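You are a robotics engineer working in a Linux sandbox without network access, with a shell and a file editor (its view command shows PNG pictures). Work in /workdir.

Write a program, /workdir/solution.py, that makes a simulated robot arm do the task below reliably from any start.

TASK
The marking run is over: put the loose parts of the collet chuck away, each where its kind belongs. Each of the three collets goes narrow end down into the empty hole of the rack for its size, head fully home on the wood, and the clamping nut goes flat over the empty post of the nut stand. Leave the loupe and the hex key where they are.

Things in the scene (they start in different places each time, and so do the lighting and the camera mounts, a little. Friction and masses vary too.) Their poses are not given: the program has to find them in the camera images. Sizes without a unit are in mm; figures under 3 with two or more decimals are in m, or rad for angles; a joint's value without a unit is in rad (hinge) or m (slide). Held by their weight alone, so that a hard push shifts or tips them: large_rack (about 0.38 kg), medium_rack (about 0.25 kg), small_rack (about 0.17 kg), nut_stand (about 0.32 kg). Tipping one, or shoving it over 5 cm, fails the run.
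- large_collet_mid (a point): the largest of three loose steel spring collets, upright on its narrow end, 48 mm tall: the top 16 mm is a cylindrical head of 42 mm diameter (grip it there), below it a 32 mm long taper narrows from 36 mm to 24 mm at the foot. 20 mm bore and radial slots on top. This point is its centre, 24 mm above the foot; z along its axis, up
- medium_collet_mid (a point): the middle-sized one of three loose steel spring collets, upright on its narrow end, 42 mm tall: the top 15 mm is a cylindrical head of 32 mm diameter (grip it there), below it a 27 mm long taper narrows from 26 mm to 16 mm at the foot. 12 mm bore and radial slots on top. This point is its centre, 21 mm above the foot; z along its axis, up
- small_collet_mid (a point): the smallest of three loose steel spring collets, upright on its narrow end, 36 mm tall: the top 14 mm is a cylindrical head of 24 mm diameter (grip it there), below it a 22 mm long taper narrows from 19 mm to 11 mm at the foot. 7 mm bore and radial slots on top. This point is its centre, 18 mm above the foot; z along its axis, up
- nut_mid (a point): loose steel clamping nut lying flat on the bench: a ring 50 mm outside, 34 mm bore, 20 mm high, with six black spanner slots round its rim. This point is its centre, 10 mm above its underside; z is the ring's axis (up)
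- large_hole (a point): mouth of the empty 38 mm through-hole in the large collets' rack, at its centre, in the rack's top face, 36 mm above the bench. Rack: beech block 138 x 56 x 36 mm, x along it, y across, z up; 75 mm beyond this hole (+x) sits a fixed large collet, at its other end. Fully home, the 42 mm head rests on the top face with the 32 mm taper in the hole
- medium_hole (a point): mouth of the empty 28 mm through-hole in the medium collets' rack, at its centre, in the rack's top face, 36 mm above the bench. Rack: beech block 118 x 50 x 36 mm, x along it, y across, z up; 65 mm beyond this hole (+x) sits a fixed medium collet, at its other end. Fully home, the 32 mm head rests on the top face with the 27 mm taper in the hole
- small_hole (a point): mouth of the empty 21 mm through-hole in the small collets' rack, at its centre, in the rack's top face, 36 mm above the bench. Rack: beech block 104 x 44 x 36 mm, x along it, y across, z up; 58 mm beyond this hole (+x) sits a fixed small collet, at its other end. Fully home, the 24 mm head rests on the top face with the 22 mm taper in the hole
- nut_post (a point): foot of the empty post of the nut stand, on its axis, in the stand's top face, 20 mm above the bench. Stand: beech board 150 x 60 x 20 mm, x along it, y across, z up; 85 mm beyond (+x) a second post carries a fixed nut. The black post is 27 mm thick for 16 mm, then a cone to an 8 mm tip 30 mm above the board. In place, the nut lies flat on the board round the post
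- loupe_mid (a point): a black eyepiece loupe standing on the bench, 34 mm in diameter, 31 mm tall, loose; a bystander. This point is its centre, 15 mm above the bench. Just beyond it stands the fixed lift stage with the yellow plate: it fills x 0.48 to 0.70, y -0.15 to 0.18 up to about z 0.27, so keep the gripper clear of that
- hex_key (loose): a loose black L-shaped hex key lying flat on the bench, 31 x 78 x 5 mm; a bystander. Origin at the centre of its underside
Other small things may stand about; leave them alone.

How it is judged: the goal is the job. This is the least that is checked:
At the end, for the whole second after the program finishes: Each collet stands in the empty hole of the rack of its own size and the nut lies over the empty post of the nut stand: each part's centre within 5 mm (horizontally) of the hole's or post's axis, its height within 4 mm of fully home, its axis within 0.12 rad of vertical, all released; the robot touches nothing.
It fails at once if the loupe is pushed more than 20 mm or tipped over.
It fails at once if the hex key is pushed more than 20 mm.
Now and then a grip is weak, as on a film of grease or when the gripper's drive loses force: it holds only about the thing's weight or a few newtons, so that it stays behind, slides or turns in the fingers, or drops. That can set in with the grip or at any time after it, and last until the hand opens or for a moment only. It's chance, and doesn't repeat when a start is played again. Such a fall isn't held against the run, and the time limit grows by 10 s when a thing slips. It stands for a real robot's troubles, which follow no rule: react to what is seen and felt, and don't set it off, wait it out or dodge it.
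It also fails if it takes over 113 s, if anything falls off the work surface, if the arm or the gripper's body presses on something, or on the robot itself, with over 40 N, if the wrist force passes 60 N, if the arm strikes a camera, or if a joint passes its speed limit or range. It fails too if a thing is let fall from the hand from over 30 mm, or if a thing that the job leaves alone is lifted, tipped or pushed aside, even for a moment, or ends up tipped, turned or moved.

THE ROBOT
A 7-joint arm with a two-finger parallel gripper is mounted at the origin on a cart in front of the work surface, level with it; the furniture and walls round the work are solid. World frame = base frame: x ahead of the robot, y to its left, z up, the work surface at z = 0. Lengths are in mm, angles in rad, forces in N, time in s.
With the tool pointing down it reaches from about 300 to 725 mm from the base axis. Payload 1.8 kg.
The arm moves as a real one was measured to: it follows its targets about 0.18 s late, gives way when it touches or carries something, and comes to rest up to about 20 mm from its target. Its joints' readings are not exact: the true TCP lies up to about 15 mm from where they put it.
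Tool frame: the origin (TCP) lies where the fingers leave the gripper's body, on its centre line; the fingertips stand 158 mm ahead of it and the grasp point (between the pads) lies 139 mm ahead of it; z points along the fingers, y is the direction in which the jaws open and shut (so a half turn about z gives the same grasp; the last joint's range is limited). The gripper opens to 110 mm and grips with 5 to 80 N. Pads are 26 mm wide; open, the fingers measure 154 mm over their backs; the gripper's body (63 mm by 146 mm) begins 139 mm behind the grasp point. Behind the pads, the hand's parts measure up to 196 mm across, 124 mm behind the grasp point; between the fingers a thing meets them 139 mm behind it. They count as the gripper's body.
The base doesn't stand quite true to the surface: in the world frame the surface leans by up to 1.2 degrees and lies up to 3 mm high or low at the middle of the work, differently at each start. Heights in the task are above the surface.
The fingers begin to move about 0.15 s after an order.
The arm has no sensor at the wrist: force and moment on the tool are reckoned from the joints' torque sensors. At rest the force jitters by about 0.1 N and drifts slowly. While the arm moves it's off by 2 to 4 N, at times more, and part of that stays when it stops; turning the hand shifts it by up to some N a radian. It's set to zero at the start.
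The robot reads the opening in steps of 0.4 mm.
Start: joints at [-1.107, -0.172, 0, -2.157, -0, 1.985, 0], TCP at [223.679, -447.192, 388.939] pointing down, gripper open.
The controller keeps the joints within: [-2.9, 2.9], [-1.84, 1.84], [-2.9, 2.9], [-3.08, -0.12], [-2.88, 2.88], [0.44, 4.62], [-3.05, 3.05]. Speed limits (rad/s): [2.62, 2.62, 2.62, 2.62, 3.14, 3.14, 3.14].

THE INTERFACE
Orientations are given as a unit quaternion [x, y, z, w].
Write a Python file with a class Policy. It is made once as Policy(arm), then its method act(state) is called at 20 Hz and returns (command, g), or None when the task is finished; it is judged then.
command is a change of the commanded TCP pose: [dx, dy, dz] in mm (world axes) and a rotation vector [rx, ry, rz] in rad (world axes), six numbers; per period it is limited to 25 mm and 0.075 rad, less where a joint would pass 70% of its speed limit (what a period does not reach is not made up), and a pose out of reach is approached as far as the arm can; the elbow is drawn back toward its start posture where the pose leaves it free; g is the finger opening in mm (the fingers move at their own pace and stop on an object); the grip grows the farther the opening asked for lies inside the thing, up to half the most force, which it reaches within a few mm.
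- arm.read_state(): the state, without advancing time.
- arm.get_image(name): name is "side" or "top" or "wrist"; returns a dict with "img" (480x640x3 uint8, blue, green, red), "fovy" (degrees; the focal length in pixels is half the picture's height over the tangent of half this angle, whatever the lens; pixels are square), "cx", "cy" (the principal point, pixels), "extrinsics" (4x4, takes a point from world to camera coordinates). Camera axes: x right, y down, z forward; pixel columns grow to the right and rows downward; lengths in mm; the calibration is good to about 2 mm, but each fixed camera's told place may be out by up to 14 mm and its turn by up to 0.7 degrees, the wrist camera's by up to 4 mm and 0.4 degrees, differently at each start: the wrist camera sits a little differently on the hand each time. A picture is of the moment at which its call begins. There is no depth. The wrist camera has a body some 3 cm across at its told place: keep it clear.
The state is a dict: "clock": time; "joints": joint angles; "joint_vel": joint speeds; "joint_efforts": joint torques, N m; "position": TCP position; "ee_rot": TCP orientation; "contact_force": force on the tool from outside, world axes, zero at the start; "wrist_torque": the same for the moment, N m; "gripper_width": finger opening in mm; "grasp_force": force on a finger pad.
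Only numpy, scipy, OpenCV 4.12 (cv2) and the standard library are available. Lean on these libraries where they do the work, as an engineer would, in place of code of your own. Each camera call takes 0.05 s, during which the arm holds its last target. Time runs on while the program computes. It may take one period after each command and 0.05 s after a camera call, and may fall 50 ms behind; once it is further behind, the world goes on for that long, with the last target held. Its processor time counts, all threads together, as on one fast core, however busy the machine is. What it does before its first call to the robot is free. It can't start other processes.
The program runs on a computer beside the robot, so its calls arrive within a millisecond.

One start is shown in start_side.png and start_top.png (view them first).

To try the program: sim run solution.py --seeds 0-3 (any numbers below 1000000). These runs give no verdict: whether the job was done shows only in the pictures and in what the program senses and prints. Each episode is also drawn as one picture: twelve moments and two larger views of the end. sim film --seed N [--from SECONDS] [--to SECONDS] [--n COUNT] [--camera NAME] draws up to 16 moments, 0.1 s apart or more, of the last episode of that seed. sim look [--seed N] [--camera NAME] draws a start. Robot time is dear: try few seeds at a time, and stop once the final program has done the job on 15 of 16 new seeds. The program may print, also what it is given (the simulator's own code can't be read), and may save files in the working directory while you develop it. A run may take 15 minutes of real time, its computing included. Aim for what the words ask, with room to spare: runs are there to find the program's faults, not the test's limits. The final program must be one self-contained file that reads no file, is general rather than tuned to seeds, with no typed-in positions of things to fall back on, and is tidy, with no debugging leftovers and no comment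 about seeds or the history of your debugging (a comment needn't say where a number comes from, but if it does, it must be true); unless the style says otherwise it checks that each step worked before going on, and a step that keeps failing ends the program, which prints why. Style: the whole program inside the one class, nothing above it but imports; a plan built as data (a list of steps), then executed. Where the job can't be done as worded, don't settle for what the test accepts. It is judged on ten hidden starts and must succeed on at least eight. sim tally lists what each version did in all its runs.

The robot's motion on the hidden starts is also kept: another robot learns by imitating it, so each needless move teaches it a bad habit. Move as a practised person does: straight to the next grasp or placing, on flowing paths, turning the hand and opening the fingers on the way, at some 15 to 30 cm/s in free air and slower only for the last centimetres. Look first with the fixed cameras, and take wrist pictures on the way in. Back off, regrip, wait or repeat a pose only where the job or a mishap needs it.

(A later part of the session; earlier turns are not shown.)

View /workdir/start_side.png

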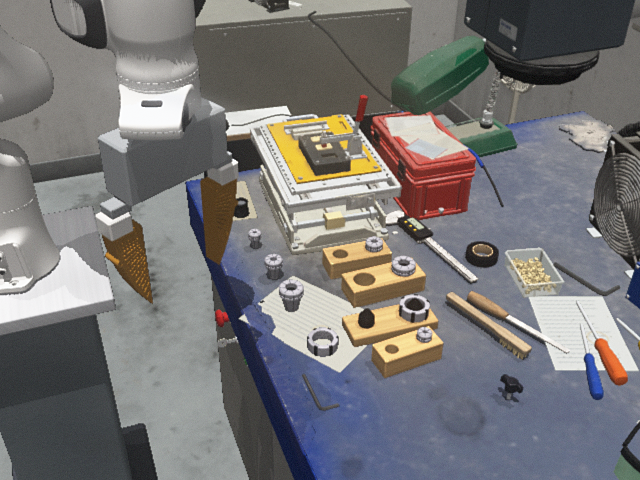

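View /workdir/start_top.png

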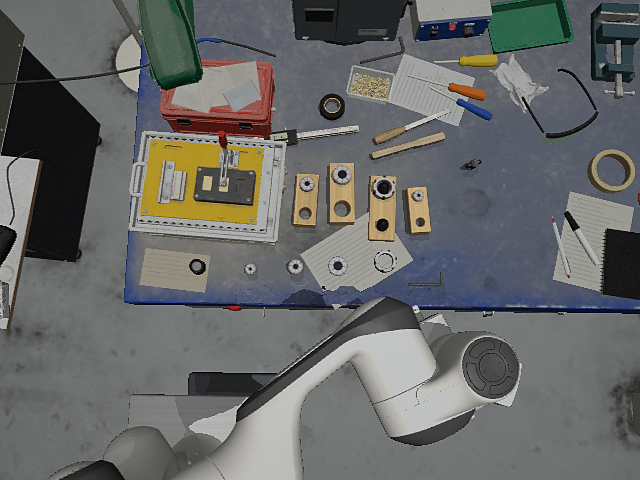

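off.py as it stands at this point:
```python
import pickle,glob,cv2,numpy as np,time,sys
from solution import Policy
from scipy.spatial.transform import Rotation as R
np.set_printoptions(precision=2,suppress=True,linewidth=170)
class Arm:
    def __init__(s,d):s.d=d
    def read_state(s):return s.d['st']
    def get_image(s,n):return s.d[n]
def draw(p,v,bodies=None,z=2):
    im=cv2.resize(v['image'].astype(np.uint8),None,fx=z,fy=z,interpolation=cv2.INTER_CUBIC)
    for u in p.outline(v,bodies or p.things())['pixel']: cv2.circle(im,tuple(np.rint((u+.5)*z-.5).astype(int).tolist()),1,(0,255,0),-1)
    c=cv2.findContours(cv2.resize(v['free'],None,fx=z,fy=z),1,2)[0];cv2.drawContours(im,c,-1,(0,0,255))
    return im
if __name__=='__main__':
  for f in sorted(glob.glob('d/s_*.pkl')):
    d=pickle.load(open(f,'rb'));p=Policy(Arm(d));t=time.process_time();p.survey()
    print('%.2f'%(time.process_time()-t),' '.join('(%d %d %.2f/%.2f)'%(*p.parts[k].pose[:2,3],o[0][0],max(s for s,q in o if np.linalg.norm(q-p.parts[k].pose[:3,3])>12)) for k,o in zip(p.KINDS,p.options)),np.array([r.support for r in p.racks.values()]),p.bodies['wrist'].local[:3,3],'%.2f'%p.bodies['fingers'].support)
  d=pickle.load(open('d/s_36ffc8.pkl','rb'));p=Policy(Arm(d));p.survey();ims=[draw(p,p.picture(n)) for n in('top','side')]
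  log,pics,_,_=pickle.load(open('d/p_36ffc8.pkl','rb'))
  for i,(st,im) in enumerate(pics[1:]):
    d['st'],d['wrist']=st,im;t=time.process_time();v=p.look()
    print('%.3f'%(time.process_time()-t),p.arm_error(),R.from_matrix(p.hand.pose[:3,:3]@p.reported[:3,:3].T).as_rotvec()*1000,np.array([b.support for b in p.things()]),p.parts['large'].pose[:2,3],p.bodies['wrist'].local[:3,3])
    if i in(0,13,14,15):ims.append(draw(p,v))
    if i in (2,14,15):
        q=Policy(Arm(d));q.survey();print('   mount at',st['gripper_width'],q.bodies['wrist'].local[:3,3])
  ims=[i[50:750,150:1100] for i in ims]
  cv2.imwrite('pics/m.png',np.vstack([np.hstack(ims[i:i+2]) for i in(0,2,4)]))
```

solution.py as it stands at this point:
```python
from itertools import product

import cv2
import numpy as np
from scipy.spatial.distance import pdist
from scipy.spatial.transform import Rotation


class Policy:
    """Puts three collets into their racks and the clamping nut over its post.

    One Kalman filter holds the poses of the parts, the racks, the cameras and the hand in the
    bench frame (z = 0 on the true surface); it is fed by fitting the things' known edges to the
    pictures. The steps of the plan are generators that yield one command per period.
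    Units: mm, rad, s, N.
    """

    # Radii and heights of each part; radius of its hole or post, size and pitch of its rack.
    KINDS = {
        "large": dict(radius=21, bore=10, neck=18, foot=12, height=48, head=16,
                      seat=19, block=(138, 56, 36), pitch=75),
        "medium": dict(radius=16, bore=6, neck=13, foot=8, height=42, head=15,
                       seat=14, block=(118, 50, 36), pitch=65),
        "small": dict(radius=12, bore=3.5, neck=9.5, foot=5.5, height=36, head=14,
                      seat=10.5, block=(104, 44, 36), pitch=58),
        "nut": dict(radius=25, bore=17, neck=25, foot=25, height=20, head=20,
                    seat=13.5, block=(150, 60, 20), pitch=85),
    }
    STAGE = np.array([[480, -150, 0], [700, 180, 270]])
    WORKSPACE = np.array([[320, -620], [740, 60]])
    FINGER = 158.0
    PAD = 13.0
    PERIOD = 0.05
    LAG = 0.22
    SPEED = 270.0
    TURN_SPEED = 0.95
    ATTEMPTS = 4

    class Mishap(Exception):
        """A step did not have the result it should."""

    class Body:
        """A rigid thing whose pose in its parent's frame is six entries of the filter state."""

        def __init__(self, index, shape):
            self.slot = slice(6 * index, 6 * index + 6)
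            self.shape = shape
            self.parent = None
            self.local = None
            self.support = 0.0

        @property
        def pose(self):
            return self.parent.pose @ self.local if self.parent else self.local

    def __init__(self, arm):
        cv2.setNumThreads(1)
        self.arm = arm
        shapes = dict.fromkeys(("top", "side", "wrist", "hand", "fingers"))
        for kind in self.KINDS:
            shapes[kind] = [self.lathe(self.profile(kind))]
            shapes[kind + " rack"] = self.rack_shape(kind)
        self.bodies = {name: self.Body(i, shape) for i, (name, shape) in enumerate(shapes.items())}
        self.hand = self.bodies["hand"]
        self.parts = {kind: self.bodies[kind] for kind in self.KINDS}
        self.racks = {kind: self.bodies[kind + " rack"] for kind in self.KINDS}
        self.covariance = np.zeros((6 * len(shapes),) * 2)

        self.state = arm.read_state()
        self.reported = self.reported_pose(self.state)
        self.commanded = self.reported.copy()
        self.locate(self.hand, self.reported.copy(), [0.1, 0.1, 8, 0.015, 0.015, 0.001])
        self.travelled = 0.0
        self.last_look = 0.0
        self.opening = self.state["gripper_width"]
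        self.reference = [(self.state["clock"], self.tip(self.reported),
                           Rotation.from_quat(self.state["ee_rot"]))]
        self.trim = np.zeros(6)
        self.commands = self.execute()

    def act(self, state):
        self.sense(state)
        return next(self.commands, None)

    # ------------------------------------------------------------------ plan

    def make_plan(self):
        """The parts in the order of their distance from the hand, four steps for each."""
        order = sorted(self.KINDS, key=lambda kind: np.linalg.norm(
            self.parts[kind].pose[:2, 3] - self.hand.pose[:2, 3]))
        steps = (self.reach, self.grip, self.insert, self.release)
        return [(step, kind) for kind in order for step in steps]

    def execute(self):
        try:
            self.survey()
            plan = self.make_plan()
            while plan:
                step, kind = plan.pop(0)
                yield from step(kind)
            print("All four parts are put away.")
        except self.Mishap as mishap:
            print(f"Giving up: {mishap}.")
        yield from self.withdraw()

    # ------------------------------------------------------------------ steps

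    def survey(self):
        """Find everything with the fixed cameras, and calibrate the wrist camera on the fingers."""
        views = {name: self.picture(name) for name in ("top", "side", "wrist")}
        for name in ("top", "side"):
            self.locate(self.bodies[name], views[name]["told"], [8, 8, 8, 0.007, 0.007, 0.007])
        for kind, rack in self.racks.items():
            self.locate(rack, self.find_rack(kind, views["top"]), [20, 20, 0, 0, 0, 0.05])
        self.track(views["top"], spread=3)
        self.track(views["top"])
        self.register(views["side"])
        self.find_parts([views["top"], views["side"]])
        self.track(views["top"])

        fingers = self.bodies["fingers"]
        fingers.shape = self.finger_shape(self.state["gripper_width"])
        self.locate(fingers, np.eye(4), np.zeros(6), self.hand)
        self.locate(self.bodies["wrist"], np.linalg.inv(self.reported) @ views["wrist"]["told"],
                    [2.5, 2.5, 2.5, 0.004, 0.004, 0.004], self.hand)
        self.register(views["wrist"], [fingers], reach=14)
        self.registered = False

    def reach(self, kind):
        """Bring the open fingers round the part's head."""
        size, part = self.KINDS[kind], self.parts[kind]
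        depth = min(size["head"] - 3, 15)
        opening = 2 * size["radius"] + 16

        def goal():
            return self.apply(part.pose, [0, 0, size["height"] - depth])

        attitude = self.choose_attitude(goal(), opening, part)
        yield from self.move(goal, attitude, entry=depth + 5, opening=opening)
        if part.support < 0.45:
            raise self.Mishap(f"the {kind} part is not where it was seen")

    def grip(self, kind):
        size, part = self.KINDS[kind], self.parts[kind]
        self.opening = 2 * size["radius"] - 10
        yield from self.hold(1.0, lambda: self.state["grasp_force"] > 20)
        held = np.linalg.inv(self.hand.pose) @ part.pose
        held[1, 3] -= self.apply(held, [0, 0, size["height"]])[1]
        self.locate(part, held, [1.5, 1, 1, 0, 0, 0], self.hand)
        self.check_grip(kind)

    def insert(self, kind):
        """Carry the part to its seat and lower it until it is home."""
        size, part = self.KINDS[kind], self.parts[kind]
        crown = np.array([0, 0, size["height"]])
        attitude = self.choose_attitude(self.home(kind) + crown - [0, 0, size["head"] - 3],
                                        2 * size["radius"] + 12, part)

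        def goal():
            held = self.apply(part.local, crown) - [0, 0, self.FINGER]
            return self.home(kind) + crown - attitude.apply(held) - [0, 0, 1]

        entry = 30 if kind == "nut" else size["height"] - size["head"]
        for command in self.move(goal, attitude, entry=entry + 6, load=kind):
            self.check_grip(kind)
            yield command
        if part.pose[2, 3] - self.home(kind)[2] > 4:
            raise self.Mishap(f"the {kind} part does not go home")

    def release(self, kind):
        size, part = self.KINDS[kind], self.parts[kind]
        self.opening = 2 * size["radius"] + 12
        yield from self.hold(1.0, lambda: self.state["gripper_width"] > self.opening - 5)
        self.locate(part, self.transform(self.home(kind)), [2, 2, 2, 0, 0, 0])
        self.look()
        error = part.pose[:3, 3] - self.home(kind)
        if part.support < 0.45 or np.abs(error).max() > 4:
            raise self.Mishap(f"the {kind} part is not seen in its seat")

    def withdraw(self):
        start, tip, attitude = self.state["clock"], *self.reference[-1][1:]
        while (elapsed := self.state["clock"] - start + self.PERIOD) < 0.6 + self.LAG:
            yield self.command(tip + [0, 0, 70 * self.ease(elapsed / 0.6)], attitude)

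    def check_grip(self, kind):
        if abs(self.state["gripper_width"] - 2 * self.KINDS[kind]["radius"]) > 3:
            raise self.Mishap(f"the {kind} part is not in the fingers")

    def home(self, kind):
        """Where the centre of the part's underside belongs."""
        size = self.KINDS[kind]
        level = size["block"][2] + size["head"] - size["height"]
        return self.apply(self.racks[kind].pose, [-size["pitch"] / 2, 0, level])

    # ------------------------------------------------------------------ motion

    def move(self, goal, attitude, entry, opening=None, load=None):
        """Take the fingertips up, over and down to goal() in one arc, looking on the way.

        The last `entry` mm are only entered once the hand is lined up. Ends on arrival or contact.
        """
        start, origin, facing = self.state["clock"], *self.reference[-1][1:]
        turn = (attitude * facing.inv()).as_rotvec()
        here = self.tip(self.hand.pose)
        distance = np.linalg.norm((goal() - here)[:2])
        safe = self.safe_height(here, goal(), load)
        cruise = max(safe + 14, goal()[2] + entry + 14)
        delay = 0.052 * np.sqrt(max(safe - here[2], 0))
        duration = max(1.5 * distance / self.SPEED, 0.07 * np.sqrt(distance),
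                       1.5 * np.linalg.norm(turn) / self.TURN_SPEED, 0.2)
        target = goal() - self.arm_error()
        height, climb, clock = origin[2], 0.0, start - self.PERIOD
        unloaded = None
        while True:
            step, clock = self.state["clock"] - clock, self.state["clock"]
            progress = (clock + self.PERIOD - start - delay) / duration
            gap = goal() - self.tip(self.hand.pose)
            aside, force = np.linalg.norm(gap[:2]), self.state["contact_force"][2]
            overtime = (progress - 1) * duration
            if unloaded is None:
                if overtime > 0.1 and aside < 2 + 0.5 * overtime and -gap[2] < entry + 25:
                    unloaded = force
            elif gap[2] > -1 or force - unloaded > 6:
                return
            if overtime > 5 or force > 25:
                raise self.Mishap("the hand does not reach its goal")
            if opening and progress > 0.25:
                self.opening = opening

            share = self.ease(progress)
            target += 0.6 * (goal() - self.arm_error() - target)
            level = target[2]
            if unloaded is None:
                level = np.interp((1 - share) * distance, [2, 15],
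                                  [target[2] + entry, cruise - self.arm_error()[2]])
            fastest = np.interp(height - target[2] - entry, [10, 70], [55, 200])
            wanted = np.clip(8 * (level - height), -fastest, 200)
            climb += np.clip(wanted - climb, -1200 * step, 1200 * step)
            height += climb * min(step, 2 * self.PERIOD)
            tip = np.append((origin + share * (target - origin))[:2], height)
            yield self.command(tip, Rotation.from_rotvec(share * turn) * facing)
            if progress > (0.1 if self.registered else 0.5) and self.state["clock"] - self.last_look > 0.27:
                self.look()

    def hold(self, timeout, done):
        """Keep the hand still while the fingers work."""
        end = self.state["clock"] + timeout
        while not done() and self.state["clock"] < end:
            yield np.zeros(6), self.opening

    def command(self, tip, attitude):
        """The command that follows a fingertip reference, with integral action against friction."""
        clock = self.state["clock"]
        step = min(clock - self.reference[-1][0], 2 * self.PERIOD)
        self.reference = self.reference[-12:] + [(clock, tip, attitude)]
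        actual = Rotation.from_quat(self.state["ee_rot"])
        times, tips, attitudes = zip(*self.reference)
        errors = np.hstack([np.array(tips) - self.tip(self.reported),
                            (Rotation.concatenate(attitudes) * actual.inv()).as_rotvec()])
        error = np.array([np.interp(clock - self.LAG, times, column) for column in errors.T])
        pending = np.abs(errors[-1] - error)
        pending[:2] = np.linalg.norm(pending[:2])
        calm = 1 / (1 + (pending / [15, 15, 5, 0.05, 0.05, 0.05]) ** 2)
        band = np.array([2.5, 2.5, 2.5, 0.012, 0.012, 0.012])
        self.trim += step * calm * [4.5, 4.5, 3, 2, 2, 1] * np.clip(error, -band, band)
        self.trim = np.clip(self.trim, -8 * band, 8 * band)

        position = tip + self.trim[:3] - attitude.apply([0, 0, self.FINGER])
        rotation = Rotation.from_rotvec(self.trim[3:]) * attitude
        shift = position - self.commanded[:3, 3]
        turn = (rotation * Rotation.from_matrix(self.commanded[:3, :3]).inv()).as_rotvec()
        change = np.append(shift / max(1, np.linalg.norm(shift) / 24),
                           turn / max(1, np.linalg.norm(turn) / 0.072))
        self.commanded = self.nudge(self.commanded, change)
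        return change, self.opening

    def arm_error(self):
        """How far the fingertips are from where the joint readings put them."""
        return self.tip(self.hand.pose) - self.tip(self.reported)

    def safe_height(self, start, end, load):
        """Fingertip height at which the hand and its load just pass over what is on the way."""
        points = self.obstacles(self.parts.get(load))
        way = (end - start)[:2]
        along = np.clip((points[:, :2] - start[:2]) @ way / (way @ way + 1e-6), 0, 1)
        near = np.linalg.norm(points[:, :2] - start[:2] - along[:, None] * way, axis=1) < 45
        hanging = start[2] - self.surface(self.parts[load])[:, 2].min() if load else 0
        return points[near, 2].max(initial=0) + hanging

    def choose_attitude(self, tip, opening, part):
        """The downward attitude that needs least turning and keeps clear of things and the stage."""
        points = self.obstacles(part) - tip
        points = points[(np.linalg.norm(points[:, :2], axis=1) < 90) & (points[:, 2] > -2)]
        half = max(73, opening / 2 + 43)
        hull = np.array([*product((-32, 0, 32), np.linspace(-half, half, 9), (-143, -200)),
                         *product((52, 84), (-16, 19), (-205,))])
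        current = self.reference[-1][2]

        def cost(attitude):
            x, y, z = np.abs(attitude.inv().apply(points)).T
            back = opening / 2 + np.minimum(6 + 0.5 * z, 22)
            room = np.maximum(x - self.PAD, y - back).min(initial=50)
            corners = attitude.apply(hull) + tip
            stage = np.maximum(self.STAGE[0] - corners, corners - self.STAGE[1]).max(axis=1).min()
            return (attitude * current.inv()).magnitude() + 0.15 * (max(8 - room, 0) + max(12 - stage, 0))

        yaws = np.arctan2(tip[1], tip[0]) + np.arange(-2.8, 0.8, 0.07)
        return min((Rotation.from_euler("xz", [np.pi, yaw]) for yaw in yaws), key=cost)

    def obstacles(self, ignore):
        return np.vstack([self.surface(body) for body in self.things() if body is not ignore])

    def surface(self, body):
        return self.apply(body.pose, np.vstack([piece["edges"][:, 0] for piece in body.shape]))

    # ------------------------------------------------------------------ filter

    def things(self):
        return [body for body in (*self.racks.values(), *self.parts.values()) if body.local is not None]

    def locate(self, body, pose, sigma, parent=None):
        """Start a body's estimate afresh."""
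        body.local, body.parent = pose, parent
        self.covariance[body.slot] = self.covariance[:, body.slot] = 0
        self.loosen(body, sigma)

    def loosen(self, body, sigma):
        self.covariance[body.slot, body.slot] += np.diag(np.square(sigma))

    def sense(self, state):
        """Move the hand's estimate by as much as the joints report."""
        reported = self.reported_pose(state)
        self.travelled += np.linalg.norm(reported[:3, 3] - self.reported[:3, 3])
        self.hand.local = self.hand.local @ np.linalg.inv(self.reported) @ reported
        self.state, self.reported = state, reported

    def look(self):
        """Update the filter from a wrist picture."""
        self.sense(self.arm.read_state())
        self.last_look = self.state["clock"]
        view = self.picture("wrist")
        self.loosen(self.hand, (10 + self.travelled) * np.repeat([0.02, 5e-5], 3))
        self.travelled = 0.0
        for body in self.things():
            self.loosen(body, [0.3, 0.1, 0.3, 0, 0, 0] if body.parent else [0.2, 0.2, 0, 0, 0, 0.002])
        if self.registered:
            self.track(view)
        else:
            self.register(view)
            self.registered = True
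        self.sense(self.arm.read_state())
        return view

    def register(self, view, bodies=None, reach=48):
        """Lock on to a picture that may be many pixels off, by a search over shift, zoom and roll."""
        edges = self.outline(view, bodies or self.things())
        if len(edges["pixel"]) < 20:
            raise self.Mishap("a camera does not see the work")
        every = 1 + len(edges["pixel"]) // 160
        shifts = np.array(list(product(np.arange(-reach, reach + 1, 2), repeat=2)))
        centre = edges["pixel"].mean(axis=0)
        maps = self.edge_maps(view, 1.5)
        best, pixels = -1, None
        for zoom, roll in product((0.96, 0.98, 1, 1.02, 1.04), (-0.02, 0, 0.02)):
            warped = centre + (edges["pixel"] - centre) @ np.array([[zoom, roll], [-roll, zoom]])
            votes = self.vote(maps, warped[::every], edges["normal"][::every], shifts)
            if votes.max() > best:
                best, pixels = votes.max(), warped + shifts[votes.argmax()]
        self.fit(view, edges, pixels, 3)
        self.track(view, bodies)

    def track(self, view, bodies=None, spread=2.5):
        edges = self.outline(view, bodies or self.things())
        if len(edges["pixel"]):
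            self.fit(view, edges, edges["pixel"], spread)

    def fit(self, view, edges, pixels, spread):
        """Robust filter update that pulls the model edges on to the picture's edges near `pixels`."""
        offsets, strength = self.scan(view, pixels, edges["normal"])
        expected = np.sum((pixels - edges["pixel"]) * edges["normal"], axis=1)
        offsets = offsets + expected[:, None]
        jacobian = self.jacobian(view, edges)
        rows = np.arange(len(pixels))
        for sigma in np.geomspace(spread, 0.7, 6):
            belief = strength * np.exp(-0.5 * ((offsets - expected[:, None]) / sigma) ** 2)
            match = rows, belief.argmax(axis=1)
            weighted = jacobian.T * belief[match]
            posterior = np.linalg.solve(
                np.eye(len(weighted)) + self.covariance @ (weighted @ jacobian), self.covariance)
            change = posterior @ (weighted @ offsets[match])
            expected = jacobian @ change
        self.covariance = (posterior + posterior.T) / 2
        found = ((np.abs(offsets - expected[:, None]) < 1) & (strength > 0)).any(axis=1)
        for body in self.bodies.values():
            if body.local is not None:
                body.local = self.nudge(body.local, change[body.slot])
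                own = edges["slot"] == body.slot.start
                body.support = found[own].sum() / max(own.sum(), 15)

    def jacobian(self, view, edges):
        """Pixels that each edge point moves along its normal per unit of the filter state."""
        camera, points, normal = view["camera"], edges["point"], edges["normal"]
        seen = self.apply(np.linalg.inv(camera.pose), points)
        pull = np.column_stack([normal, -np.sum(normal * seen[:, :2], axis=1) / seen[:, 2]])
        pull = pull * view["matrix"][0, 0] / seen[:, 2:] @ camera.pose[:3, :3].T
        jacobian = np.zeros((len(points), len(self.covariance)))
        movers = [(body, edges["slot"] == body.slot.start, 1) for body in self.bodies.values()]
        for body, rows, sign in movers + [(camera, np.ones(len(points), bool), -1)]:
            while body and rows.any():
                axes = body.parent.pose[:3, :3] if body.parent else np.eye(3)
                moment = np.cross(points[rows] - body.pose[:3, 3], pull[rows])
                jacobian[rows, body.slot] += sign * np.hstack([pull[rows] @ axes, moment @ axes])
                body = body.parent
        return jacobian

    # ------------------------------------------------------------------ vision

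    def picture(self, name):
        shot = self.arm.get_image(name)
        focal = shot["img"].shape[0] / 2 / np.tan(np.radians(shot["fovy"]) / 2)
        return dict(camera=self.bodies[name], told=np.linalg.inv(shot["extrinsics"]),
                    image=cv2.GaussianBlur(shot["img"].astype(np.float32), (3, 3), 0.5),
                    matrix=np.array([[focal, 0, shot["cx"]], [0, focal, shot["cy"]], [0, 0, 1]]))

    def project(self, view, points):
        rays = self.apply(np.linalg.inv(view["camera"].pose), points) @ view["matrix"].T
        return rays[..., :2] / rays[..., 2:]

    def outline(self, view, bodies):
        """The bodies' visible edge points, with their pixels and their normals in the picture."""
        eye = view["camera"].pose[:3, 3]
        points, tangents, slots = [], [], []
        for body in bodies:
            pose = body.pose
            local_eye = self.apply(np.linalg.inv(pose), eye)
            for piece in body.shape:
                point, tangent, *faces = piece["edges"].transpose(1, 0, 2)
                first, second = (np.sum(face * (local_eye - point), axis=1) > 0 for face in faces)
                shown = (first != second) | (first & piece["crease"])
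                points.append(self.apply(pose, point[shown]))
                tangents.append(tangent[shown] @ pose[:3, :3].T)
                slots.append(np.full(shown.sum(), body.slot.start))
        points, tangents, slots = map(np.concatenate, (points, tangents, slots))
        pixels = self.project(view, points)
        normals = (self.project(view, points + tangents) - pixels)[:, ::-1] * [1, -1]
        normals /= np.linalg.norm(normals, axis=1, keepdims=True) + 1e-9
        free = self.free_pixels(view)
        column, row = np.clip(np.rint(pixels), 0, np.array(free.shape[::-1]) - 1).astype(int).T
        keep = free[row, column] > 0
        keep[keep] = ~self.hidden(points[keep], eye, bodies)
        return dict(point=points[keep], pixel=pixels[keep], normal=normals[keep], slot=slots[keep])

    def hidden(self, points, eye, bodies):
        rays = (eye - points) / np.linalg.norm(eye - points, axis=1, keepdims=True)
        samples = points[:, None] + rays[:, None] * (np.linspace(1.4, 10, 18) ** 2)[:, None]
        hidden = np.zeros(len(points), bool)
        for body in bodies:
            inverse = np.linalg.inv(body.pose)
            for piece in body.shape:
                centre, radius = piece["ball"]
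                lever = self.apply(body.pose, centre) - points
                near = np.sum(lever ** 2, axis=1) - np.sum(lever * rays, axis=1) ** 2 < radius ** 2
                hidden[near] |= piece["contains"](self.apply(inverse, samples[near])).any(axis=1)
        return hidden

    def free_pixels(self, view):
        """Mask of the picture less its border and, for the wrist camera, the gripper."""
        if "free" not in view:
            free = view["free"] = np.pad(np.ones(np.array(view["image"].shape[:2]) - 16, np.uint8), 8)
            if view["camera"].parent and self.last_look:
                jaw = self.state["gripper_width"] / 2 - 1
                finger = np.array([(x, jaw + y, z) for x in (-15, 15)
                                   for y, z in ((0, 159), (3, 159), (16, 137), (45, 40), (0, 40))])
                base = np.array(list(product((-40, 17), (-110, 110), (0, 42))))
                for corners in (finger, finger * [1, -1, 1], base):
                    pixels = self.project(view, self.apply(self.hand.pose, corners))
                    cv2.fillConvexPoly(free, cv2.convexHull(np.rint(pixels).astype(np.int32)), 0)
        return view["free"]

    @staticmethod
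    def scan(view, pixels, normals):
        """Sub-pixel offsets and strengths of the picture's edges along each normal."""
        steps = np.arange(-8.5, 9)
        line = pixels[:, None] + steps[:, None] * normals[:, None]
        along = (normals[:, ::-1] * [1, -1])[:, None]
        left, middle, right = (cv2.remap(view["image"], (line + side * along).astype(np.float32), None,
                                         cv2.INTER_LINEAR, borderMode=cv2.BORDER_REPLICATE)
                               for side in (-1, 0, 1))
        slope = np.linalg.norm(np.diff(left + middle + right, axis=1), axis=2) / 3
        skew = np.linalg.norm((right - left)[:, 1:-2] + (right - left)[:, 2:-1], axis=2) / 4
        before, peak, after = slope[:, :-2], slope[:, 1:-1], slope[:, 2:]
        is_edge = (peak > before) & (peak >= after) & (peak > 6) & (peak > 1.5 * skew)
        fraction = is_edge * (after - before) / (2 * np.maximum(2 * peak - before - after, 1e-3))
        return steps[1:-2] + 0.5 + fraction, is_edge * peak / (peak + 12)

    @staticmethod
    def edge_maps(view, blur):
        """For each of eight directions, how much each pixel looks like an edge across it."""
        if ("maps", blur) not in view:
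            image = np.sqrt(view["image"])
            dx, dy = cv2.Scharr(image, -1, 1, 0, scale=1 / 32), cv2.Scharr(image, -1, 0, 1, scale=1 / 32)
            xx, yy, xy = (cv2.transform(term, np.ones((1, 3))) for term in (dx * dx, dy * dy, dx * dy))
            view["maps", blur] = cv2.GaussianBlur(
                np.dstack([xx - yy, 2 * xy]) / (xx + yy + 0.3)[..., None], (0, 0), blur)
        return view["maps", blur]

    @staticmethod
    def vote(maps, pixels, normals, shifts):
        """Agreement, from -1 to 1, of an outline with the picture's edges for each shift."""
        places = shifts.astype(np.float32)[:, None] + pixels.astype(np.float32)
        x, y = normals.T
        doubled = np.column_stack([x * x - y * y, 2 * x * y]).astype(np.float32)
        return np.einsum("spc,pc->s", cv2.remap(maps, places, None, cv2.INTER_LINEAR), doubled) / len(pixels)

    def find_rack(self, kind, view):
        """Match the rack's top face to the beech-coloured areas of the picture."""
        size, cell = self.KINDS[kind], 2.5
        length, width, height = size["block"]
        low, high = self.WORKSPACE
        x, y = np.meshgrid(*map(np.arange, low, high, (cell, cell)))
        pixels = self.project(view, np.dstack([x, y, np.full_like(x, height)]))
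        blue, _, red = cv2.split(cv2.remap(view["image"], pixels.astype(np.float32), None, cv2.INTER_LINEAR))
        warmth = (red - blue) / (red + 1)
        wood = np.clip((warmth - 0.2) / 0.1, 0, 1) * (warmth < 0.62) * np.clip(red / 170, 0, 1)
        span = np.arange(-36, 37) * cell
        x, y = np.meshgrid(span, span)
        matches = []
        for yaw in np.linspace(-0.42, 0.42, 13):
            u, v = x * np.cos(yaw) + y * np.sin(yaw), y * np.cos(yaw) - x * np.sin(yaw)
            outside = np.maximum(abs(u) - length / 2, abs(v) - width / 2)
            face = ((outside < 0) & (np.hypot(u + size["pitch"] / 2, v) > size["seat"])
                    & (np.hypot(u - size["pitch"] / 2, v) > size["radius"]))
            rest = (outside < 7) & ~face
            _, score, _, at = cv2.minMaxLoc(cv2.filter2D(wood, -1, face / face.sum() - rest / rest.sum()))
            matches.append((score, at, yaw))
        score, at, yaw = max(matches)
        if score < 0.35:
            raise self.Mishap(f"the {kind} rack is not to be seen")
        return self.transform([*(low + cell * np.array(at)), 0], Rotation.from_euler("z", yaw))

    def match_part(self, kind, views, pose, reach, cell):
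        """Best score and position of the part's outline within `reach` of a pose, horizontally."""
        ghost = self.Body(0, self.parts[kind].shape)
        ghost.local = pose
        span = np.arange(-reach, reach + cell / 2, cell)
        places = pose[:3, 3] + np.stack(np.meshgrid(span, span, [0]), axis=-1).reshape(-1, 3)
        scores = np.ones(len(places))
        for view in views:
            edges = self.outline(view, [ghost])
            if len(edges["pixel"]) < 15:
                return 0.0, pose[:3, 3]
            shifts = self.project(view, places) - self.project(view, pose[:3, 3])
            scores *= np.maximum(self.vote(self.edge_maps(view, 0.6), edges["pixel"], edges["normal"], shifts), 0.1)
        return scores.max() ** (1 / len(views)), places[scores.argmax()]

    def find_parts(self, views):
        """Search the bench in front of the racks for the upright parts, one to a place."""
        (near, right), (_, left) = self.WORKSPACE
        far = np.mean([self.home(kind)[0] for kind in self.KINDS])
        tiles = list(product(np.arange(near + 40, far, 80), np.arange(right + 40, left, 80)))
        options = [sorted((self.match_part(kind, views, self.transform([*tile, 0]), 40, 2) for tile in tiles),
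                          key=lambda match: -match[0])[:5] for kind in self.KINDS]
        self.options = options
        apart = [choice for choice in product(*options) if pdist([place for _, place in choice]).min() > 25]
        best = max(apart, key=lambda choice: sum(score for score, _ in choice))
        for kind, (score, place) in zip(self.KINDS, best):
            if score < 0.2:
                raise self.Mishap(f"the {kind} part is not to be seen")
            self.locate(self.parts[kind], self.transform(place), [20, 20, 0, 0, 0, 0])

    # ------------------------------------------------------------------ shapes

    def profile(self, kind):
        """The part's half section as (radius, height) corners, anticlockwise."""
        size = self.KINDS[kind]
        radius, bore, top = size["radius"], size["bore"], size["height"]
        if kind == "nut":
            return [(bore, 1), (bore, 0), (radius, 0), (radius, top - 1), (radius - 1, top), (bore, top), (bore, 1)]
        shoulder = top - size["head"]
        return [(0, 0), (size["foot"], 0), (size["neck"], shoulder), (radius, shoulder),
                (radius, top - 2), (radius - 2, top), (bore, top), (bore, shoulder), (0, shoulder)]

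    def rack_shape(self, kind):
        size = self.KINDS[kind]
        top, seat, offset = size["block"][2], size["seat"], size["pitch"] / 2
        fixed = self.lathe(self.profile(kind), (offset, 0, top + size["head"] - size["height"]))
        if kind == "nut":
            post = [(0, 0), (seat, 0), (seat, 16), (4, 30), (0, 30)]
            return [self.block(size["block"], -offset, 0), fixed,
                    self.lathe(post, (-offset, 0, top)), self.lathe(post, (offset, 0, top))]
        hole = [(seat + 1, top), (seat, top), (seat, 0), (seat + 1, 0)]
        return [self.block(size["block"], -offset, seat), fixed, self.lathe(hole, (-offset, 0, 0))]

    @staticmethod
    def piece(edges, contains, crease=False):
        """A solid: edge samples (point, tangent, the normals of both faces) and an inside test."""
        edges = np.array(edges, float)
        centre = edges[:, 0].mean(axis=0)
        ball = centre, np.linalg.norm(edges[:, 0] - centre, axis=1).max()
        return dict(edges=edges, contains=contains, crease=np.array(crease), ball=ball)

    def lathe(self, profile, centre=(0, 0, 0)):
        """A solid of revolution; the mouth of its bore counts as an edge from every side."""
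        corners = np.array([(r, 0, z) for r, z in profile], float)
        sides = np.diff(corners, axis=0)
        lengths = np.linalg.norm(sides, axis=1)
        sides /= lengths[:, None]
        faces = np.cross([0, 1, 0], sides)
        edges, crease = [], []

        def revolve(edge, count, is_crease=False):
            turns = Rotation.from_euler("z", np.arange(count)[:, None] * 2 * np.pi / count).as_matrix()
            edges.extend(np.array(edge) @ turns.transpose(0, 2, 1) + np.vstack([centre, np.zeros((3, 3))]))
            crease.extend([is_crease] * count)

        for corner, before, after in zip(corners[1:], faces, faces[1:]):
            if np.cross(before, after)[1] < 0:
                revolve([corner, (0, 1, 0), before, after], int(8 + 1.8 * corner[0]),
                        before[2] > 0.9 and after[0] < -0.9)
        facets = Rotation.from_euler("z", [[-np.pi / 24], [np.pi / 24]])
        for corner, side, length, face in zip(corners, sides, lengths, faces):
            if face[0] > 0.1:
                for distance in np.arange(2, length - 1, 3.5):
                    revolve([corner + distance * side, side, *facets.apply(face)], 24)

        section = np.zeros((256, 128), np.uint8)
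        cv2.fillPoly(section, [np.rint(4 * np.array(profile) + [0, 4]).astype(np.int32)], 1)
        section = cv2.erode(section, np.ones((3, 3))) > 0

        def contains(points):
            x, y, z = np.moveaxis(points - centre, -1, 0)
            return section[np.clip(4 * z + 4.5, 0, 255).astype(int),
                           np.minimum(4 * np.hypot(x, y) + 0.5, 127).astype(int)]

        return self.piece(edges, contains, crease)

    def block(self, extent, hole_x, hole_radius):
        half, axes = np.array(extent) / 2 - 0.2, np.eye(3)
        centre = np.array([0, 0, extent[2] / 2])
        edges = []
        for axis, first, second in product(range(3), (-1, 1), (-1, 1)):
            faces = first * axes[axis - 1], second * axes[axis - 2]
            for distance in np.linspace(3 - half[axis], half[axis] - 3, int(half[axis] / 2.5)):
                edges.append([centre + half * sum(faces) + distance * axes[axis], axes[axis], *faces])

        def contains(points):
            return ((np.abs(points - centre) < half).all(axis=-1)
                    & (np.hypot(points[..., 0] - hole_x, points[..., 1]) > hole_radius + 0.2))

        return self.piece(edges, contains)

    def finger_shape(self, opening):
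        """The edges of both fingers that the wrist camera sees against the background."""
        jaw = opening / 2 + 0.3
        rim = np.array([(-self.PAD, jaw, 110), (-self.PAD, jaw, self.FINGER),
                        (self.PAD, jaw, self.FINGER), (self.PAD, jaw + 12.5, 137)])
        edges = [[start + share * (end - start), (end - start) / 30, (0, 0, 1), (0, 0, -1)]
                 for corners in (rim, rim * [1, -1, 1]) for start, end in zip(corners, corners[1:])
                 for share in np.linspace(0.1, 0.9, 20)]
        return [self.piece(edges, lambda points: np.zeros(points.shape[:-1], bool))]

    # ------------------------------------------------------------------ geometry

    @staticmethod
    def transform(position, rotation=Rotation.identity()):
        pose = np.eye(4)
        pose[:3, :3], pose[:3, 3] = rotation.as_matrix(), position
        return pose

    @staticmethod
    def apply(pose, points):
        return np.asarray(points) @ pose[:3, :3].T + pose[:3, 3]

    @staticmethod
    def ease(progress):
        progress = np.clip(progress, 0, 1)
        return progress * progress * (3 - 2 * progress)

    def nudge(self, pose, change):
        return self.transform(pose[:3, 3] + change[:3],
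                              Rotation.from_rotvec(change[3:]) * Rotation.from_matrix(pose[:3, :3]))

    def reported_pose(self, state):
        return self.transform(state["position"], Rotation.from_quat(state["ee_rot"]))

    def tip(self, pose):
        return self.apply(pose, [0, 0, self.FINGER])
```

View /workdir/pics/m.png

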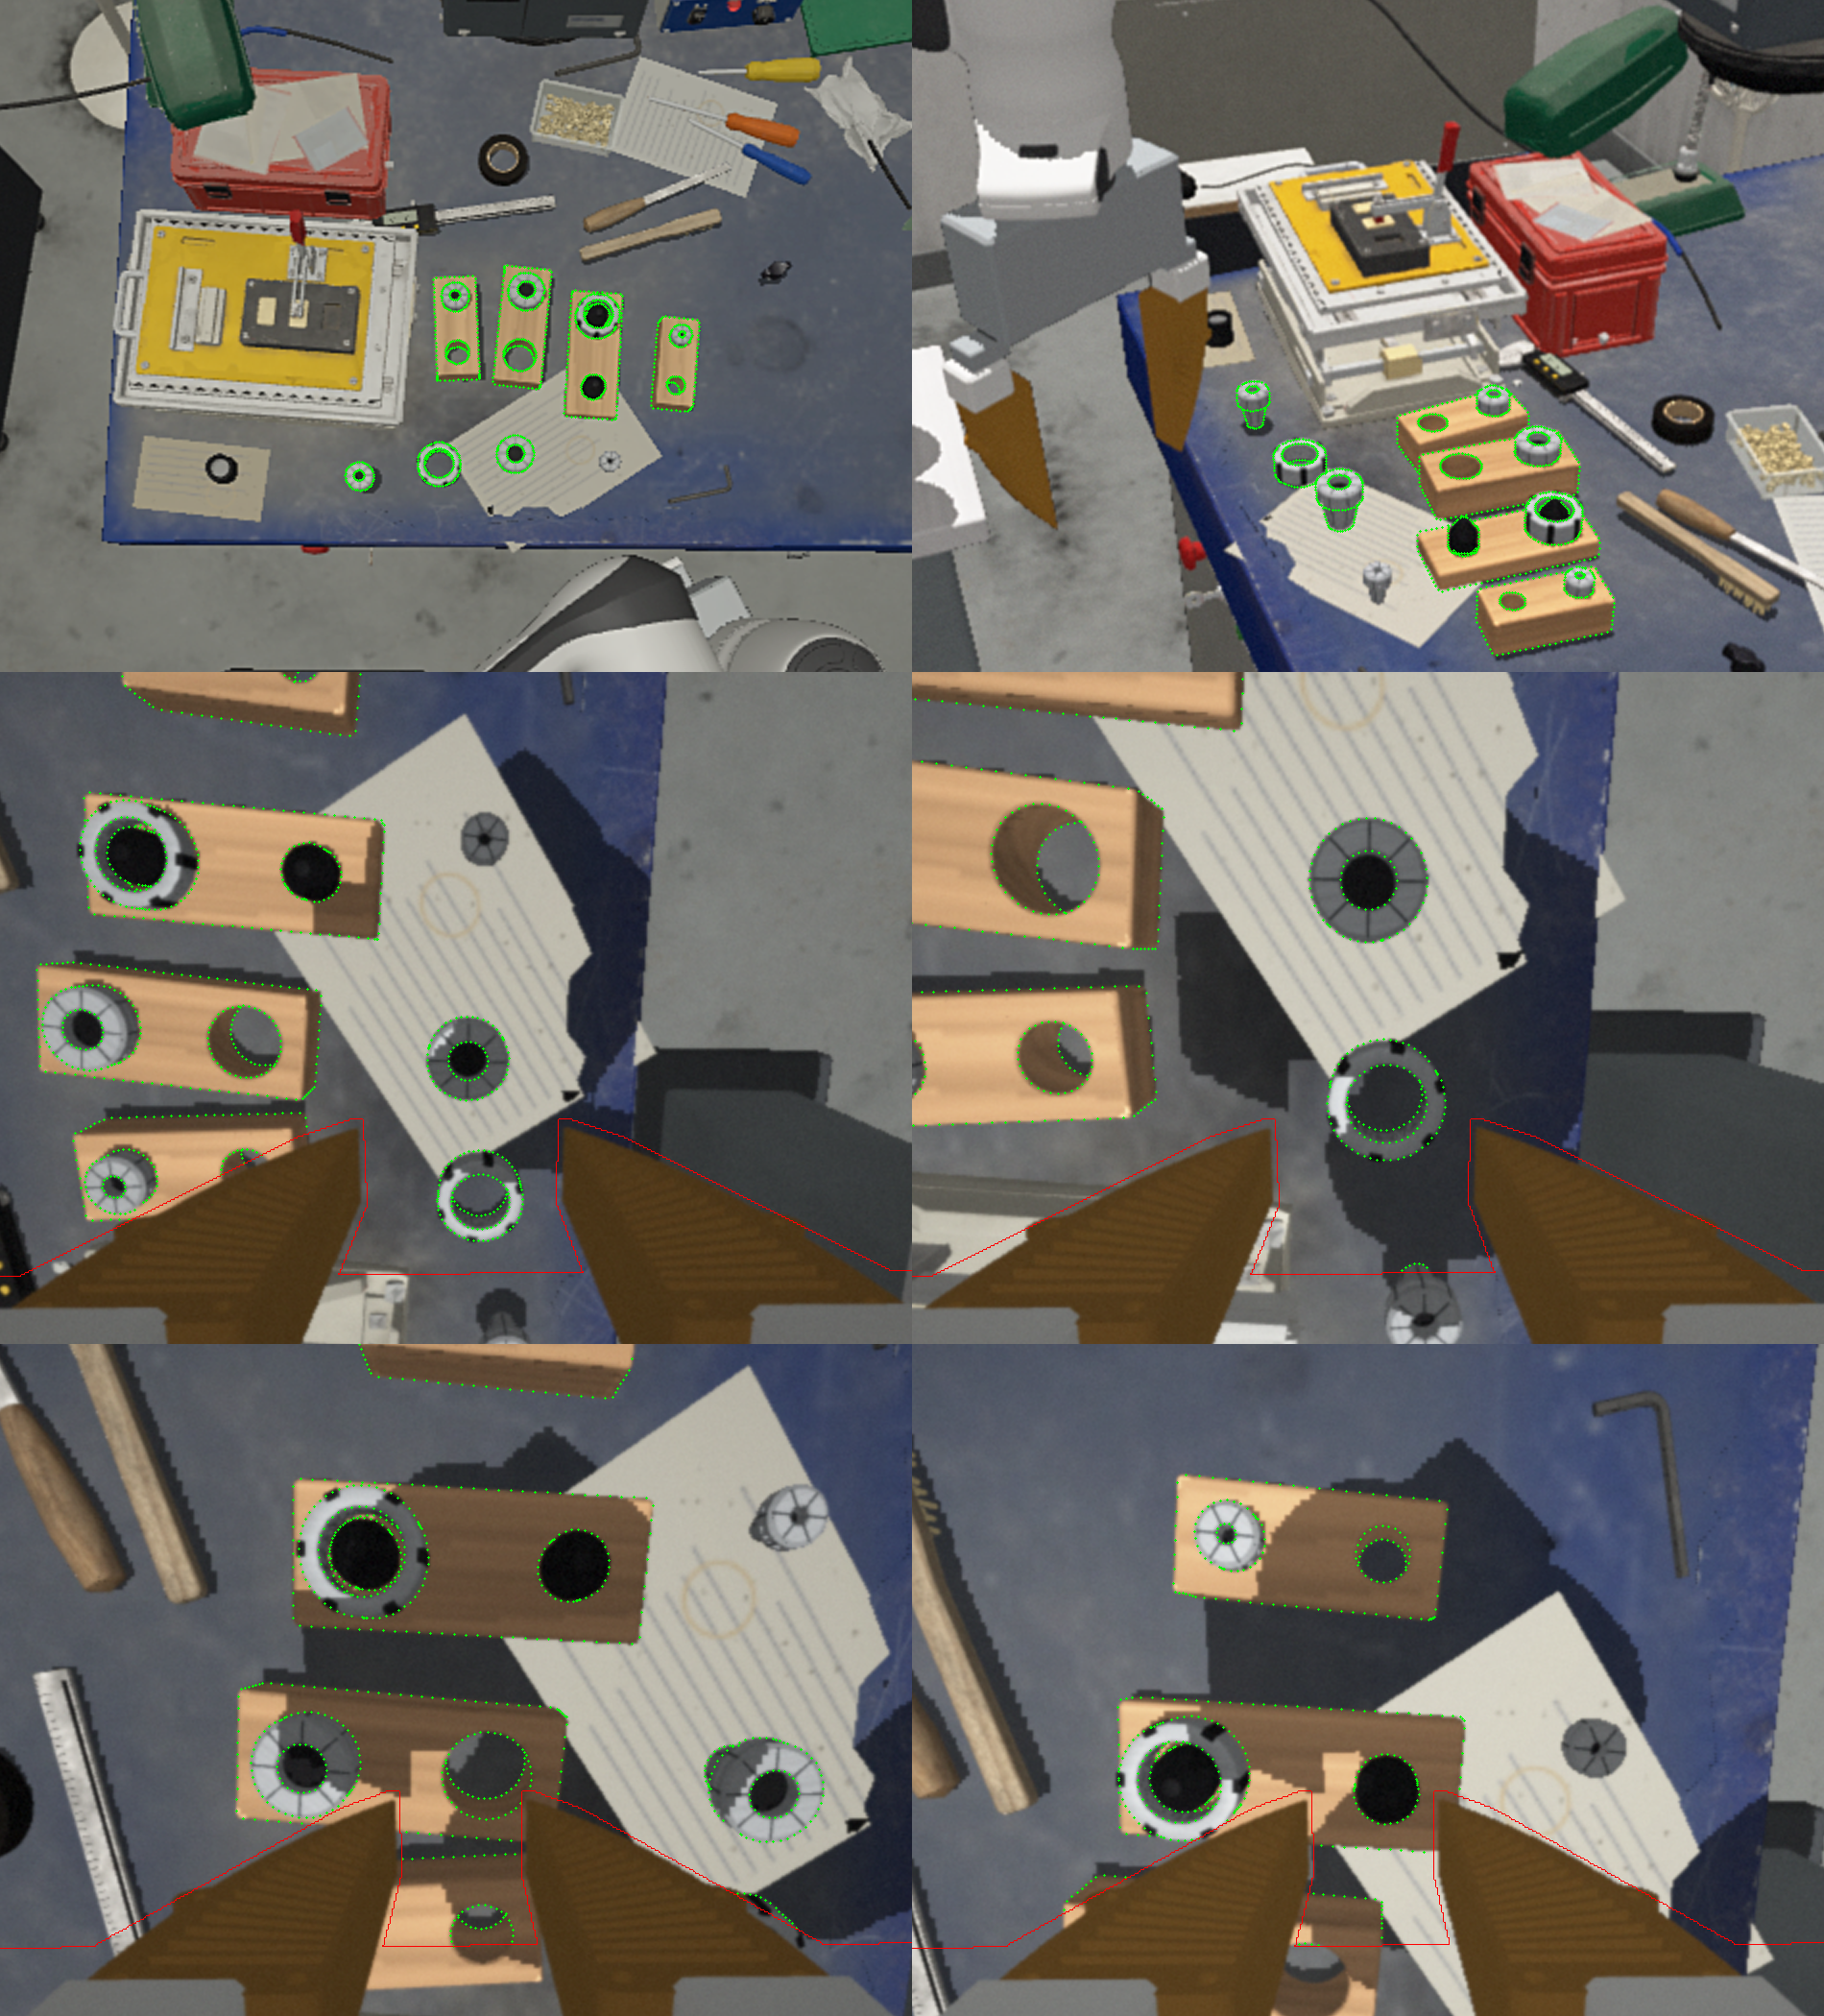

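```bash
cd /workdir; cat > ed.py <<'E'
import re
def sub(a,b,f='solution.py'):
    s=open(f).read();assert s.count(a)==1,(s.count(a),a);open(f,'w').write(s.replace(a,b))
def meth(name,new,f='solution.py'):
    s=open(f).read()
    m=re.search(r'(    @staticmethod\n)?    def %s\(.*?\n(?=\n    (def |@|# -))'%name,s,re.S);assert m,name
    open(f,'w').write(s[:m.start()]+new.strip('\n')+'\n'+s[m.end():])
E
cat > e1.py <<'E'
from ed import *
meth('find_parts','''
    def find_parts(self, views):
        """Of the ring-like spots in the first view, take those that fit the parts in all views."""
        options = []
        for kind in self.KINDS:
            matches = [(likeness, *self.match_part(kind, views, self.transform(spot), 4, 1))
                       for likeness, spot in self.find_rings(kind, views[0])]
            options.append([(np.sqrt(likeness * score), place) for likeness, score, place in matches])
        self.options = options
        apart = (choice for choice in product(*options) if pdist([place for _, place in choice]).min() > 25)
        best = max(apart, key=lambda choice: sum(score for score, _ in choice))
        for kind, (score, place) in zip(self.KINDS, best):
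            if score < 0.15:
                raise self.Mishap(f"the {kind} part is not to be seen")
            self.locate(self.parts[kind], self.transform(place), [20, 20, 0, 0, 0, 0])

    def find_rings(self, kind, view):
        """The spots of free bench that look most like the top of the upright part."""
        size, cell = self.KINDS[kind], 1.5
        image, places = self.plan_view(view, size["height"], cell)
        grey = np.log(cv2.cvtColor(image, cv2.COLOR_BGR2GRAY) + 20)
        dx, dy = cv2.Scharr(grey, -1, 1, 0) / 32, cv2.Scharr(grey, -1, 0, 1) / 32
        energy = dx * dx + dy * dy + 0.002
        y, x = np.mgrid[-20:21, -20:21] * cell
        radius, angle = np.hypot(x, y), np.arctan2(y, x)

        def circle(wanted):
            weight = np.exp(-0.5 * ((radius - wanted) / 1.25) ** 2)
            return (cv2.filter2D((dx * dx - dy * dy) / energy, -1, weight * np.cos(2 * angle))
                    + cv2.filter2D(2 * dx * dy / energy, -1, weight * np.sin(2 * angle))) / weight.sum()

        score = np.maximum(circle(size["radius"]), 0)
        if kind == "nut":
            score = np.minimum(score, circle(size["bore"]))
        else:
            bore, face = radius < size["bore"], (radius > size["bore"] + 1) & (radius < size["radius"] - 2)
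            score *= np.clip(cv2.filter2D(grey, -1, face / face.sum() - bore / bore.sum()) / 0.5, 0, 1)
        score[self.stage_distance(places) < 10] = 0
        for name, rack in self.racks.items():
            local = np.abs(self.apply(np.linalg.inv(rack.pose), places)) / self.KINDS[name]["block"]
            score[(local[..., 0] < 0.5) & (local[..., 1] < 0.5)] = 0
        for _ in range(4):
            _, likeness, _, at = cv2.minMaxLoc(score)
            cv2.circle(score, at, 12, 0, -1)
            yield likeness, places[at[::-1]] * [1, 1, 0]

    def plan_view(self, view, height, cell):
        """The picture resampled on a horizontal grid over the workspace, and that grid."""
        x, y = np.meshgrid(*map(np.arange, *self.WORKSPACE, (cell, cell)))
        places = np.dstack([x, y, np.full_like(x, height)])
        pixels = self.project(view, places).astype(np.float32)
        return cv2.remap(view["image"], pixels, None, cv2.INTER_LINEAR), places
''')
sub('''        low, high = self.WORKSPACE
        x, y = np.meshgrid(*map(np.arange, low, high, (cell, cell)))
        pixels = self.project(view, np.dstack([x, y, np.full_like(x, height)]))
        blue, _, red = cv2.split(cv2.remap(view["image"], pixels.astype(np.float32), None, cv2.INTER_LINEAR))
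''','''        image, places = self.plan_view(view, height, cell)
        blue, _, red = cv2.split(image)
''')
sub("[*(low + cell * np.array(at)), 0]","places[at[::-1]] * [1, 1, 0]")
sub('''            corners = attitude.apply(hull) + tip
            stage = np.maximum(self.STAGE[0] - corners, corners - self.STAGE[1]).max(axis=1).min()
''','''            stage = self.stage_distance(attitude.apply(hull) + tip).min()
''')
sub('''    def obstacles(''','''    def stage_distance(self, points):
        return np.maximum(self.STAGE[0] - points, points - self.STAGE[1]).max(axis=-1)

    def obstacles(''')
meth('project','''
    @staticmethod
    def project(view, points):
        matrix = view["matrix"] @ np.linalg.inv(view["camera"].pose)[:3]
        return cv2.perspectiveTransform(points.reshape(1, -1, 3), matrix).reshape(*points.shape[:-1], 2)
''')
sub('''        shifts = np.array(list(product(np.arange(-reach, reach + 1, 2), repeat=2)))
        centre = edges["pixel"].mean(axis=0)
        maps = self.edge_maps(view, 1.5)
''','''        shifts = np.array(list(product(np.arange(-reach, reach + 1, 3), repeat=2)))
        centre = edges["pixel"].mean(axis=0)
        maps = cv2.GaussianBlur(self.edge_map(view), (0, 0), 1.5)
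''')
meth('edge_maps','''
    @staticmethod
    def edge_map(view):
        """Each pixel's gradient as a vector of twice its angle, of unit length on a clear edge."""
        if "edge map" not in view:
            image = np.sqrt(view["image"])
            dx, dy = cv2.Scharr(image, -1, 1, 0, scale=1 / 32), cv2.Scharr(image, -1, 0, 1, scale=1 / 32)
            xx, yy, xy = (cv2.transform(term, np.ones((1, 3))) for term in (dx * dx, dy * dy, dx * dy))
            energy = xx + yy + 0.3
            view["edge map"] = cv2.merge([(xx - yy) / energy, 2 * xy / energy])
        return view["edge map"]
''')
sub("self.edge_maps(view, 0.6)","self.edge_map(view)")
sub("reach=14","reach=15")
sub("o[0][0],","max(s for s,q in o if np.linalg.norm(q-p.parts[k].pose[:3,3])<12),",'off.py')
E
python3 e1.py; export OPENBLAS_NUM_THREADS=1; python3 off.py | cut -c1-140| head -22; cat > prof.py <<'E'
from off import *
import cProfile,pstats
d=pickle.load(open('d/s_36ffc8.pkl','rb'));p=Policy(Arm(d))
cProfile.run('p.survey()','/tmp/a');pstats.Stats('/tmp/a').sort_stats('tottime').print_stats(8)
log,pics,_,_=pickle.load(open('d/p_36ffc8.pkl','rb'));d['st'],d['wrist']=pics[2];p.look()
cProfile.run('for i in range(10):p.look()','/tmp/a');pstats.Stats('/tmp/a').sort_stats('tottime').print_stats(8)
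E
python3 prof.py | grep -v '^$' | cut -c1-130
```

```text
0.63 (444 -389 0.56/0.29) (428 -97 0.69/0.47) (441 -289 0.43/0.35) (440 -176 0.55/0.28) [0. 0. 0. 0.] [ 69.94   5.28 -63.94] 0.98
0.57 (441 -298 0.47/0.24) (436 -203 0.63/0.44) (426 -387 0.42/0.38) (422 -110 0.62/0.19) [0. 0. 0. 0.] [ 70.29   3.49 -62.39] 0.97
0.67 (445 -210 0.62/0.22) (443 -388 0.44/0.49) (439 -285 0.37/0.29) (426 -103 0.60/0.28) [0. 0. 0. 0.] [ 67.49   2.67 -67.3 ] 0.97
0.75 (428 -294 0.53/0.25) (443 -411 0.47/0.44) (428 -121 0.60/0.32) (447 -218 0.56/0.28) [0. 0. 0. 0.] [ 65.57   1.81 -65.73] 0.97
0.72 (458 -288 0.44/0.25) (434 -109 0.74/0.32) (452 -397 0.41/0.37) (451 -200 0.57/0.31) [0. 0. 0. 0.] [ 70.38   1.41 -63.48] 0.99
0.79 (462 -198 0.65/0.23) (434 -293 0.38/0.42) (441 -102 0.61/0.29) (444 -389 0.47/0.26) [0. 0. 0. 0.] [ 68.37   0.67 -62.84] 0.97
0.85 (437 -188 0.76/0.17) (428 -92 0.68/0.43) (433 -294 0.39/0.30) (434 -387 0.48/0.37) [0. 0. 0. 0.] [ 68.04   6.13 -61.9 ] 0.97
0.90 (439 -208 0.65/0.25) (433 -103 0.73/0.46) (438 -301 0.38/0.40) (446 -401 0.50/0.32) [0. 0. 0. 0.] [ 69.21   3.93 -63.64] 0.98
0.61 (451 -377 0.49/0.27) (466 -175 0.73/0.43) (457 -281 0.38/0.36) (440 -85 0.60/0.24) [0. 0. 0. 0.] [ 68.17   1.29 -63.24] 0.97
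0.77 (425 -382 0.52/0.24) (423 -305 0.49/0.38) (428 -204 0.66/0.33) (410 -115 0.60/0.35) [0. 0. 0. 0.] [ 66.27   3.33 -61.56] 0.97
0.72 (434 -195 0.71/0.21) (447 -392 0.43/0.46) (431 -282 0.39/0.31) (435 -101 0.59/0.32) [0. 0. 0. 0.] [ 68.57   1.72 -61.46] 0.99
0.85 (442 -373 0.50/0.24) (435 -272 0.44/0.44) (444 -176 0.73/0.35) (419 -98 0.64/0.23) [0. 0. 0. 0.] [ 67.23   2.95 -61.63] 0.98
0.75 (445 -373 0.50/0.46) (424 -97 0.66/0.51) (432 -190 0.59/0.35) (421 -275 0.47/0.42) [0. 0. 0. 0.] [ 70.03   1.66 -63.86] 1.00
0.90 (435 -218 0.62/0.27) (431 -292 0.51/0.48) (422 -99 0.55/0.33) (436 -404 0.46/0.36) [0. 0. 0. 0.] [ 68.62   3.58 -63.39] 0.99
0.86 (426 -108 0.75/0.21) (428 -205 0.58/0.42) (432 -401 0.44/0.34) (432 -290 0.43/0.32) [0. 0. 0. 0.] [ 68.22   2.36 -62.66] 1.00
0.78 (444 -293 0.44/0.29) (441 -384 0.40/0.36) (456 -194 0.68/0.30) (434 -112 0.61/0.39) [0. 0. 0. 0.] [ 71.05   2.12 -65.09] 1.00
0.80 (429 -86 0.62/0.18) (437 -391 0.54/0.45) (437 -181 0.63/0.31) (436 -285 0.41/0.29) [0. 0. 0. 0.] [ 70.38   5.16 -66.44] 0.99
0.73 (418 -92 0.73/0.21) (427 -190 0.62/0.41) (418 -279 0.38/0.38) (428 -388 0.38/0.26) [0. 0. 0. 0.] [ 71.14   1.65 -65.67] 1.00
0.106 [ 5.06  8.19 -4.56] [9.34 3.56 3.88] [0.91 0.88 0.94 0.88 0.86 0.   0.9  0.82] [ 455.02 -292.02] [ 70.43   1.45 -63.47]
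0.025 [ 4.5   7.44 -4.76] [7.38 5.29 1.69] [0.9  0.83 0.97 0.87 0.87 0.   0.88 0.79] [ 454.94 -292.  ] [ 70.44   1.45 -63.47]
0.022 [ 4.09  6.76 -4.8 ] [5.83 8.28 0.1 ] [0.9  0.9  1.   0.82 0.86 0.   0.84 0.74] [ 454.87 -291.99] [ 70.44   1.45 -63.47]
   mount at 69.93 [ 70.49   1.52 -65.22]
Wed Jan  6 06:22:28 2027    /tmp/a
         54201 function calls (54123 primitive calls) in 0.897 seconds
   Ordered by: internal time
   List reduced from 264 to 8 due to restriction <8>
   ncalls  tottime  percall  cumtime  percall filename:lineno(function)
       65    0.328    0.005    0.328    0.005 {filter2D}
      390    0.054    0.000    0.054    0.000 /workdir/solution.py:708(apply)
       91    0.049    0.001    0.049    0.001 {remap}
       20    0.046    0.002    0.323    0.016 /workdir/solution.py:572(find_rings)
       62    0.044    0.001    0.080    0.001 /workdir/solution.py:510(vote)
     1695    0.044    0.000    0.044    0.000 {method 'reduce' of 'numpy.ufunc' objects}
       34    0.030    0.001    0.056    0.002 /workdir/solution.py:499(edge_map)
        7    0.026    0.004    0.080    0.011 /workdir/solution.py:379(fit)
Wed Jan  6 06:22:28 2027    /tmp/a
         44713 function calls (44623 primitive calls) in 0.325 seconds
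   Ordered by: internal time
   List reduced from 162 to 8 due to restriction <8>
   ncalls  tottime  percall  cumtime  percall filename:lineno(function)
       10    0.050    0.005    0.157    0.016 /workdir/solution.py:379(fit)
       10    0.029    0.003    0.029    0.003 {GaussianBlur}
     2080    0.024    0.000    0.024    0.000 {method 'reduce' of 'numpy.ufunc' objects}
     1020    0.020    0.000    0.020    0.000 {method 'astype' of 'numpy.ndarray' objects}
       10    0.016    0.002    0.065    0.007 /workdir/solution.py:456(hidden)
       30    0.015    0.001    0.015    0.001 {remap}
      630    0.012    0.000    0.012    0.000 /workdir/solution.py:708(apply)
```

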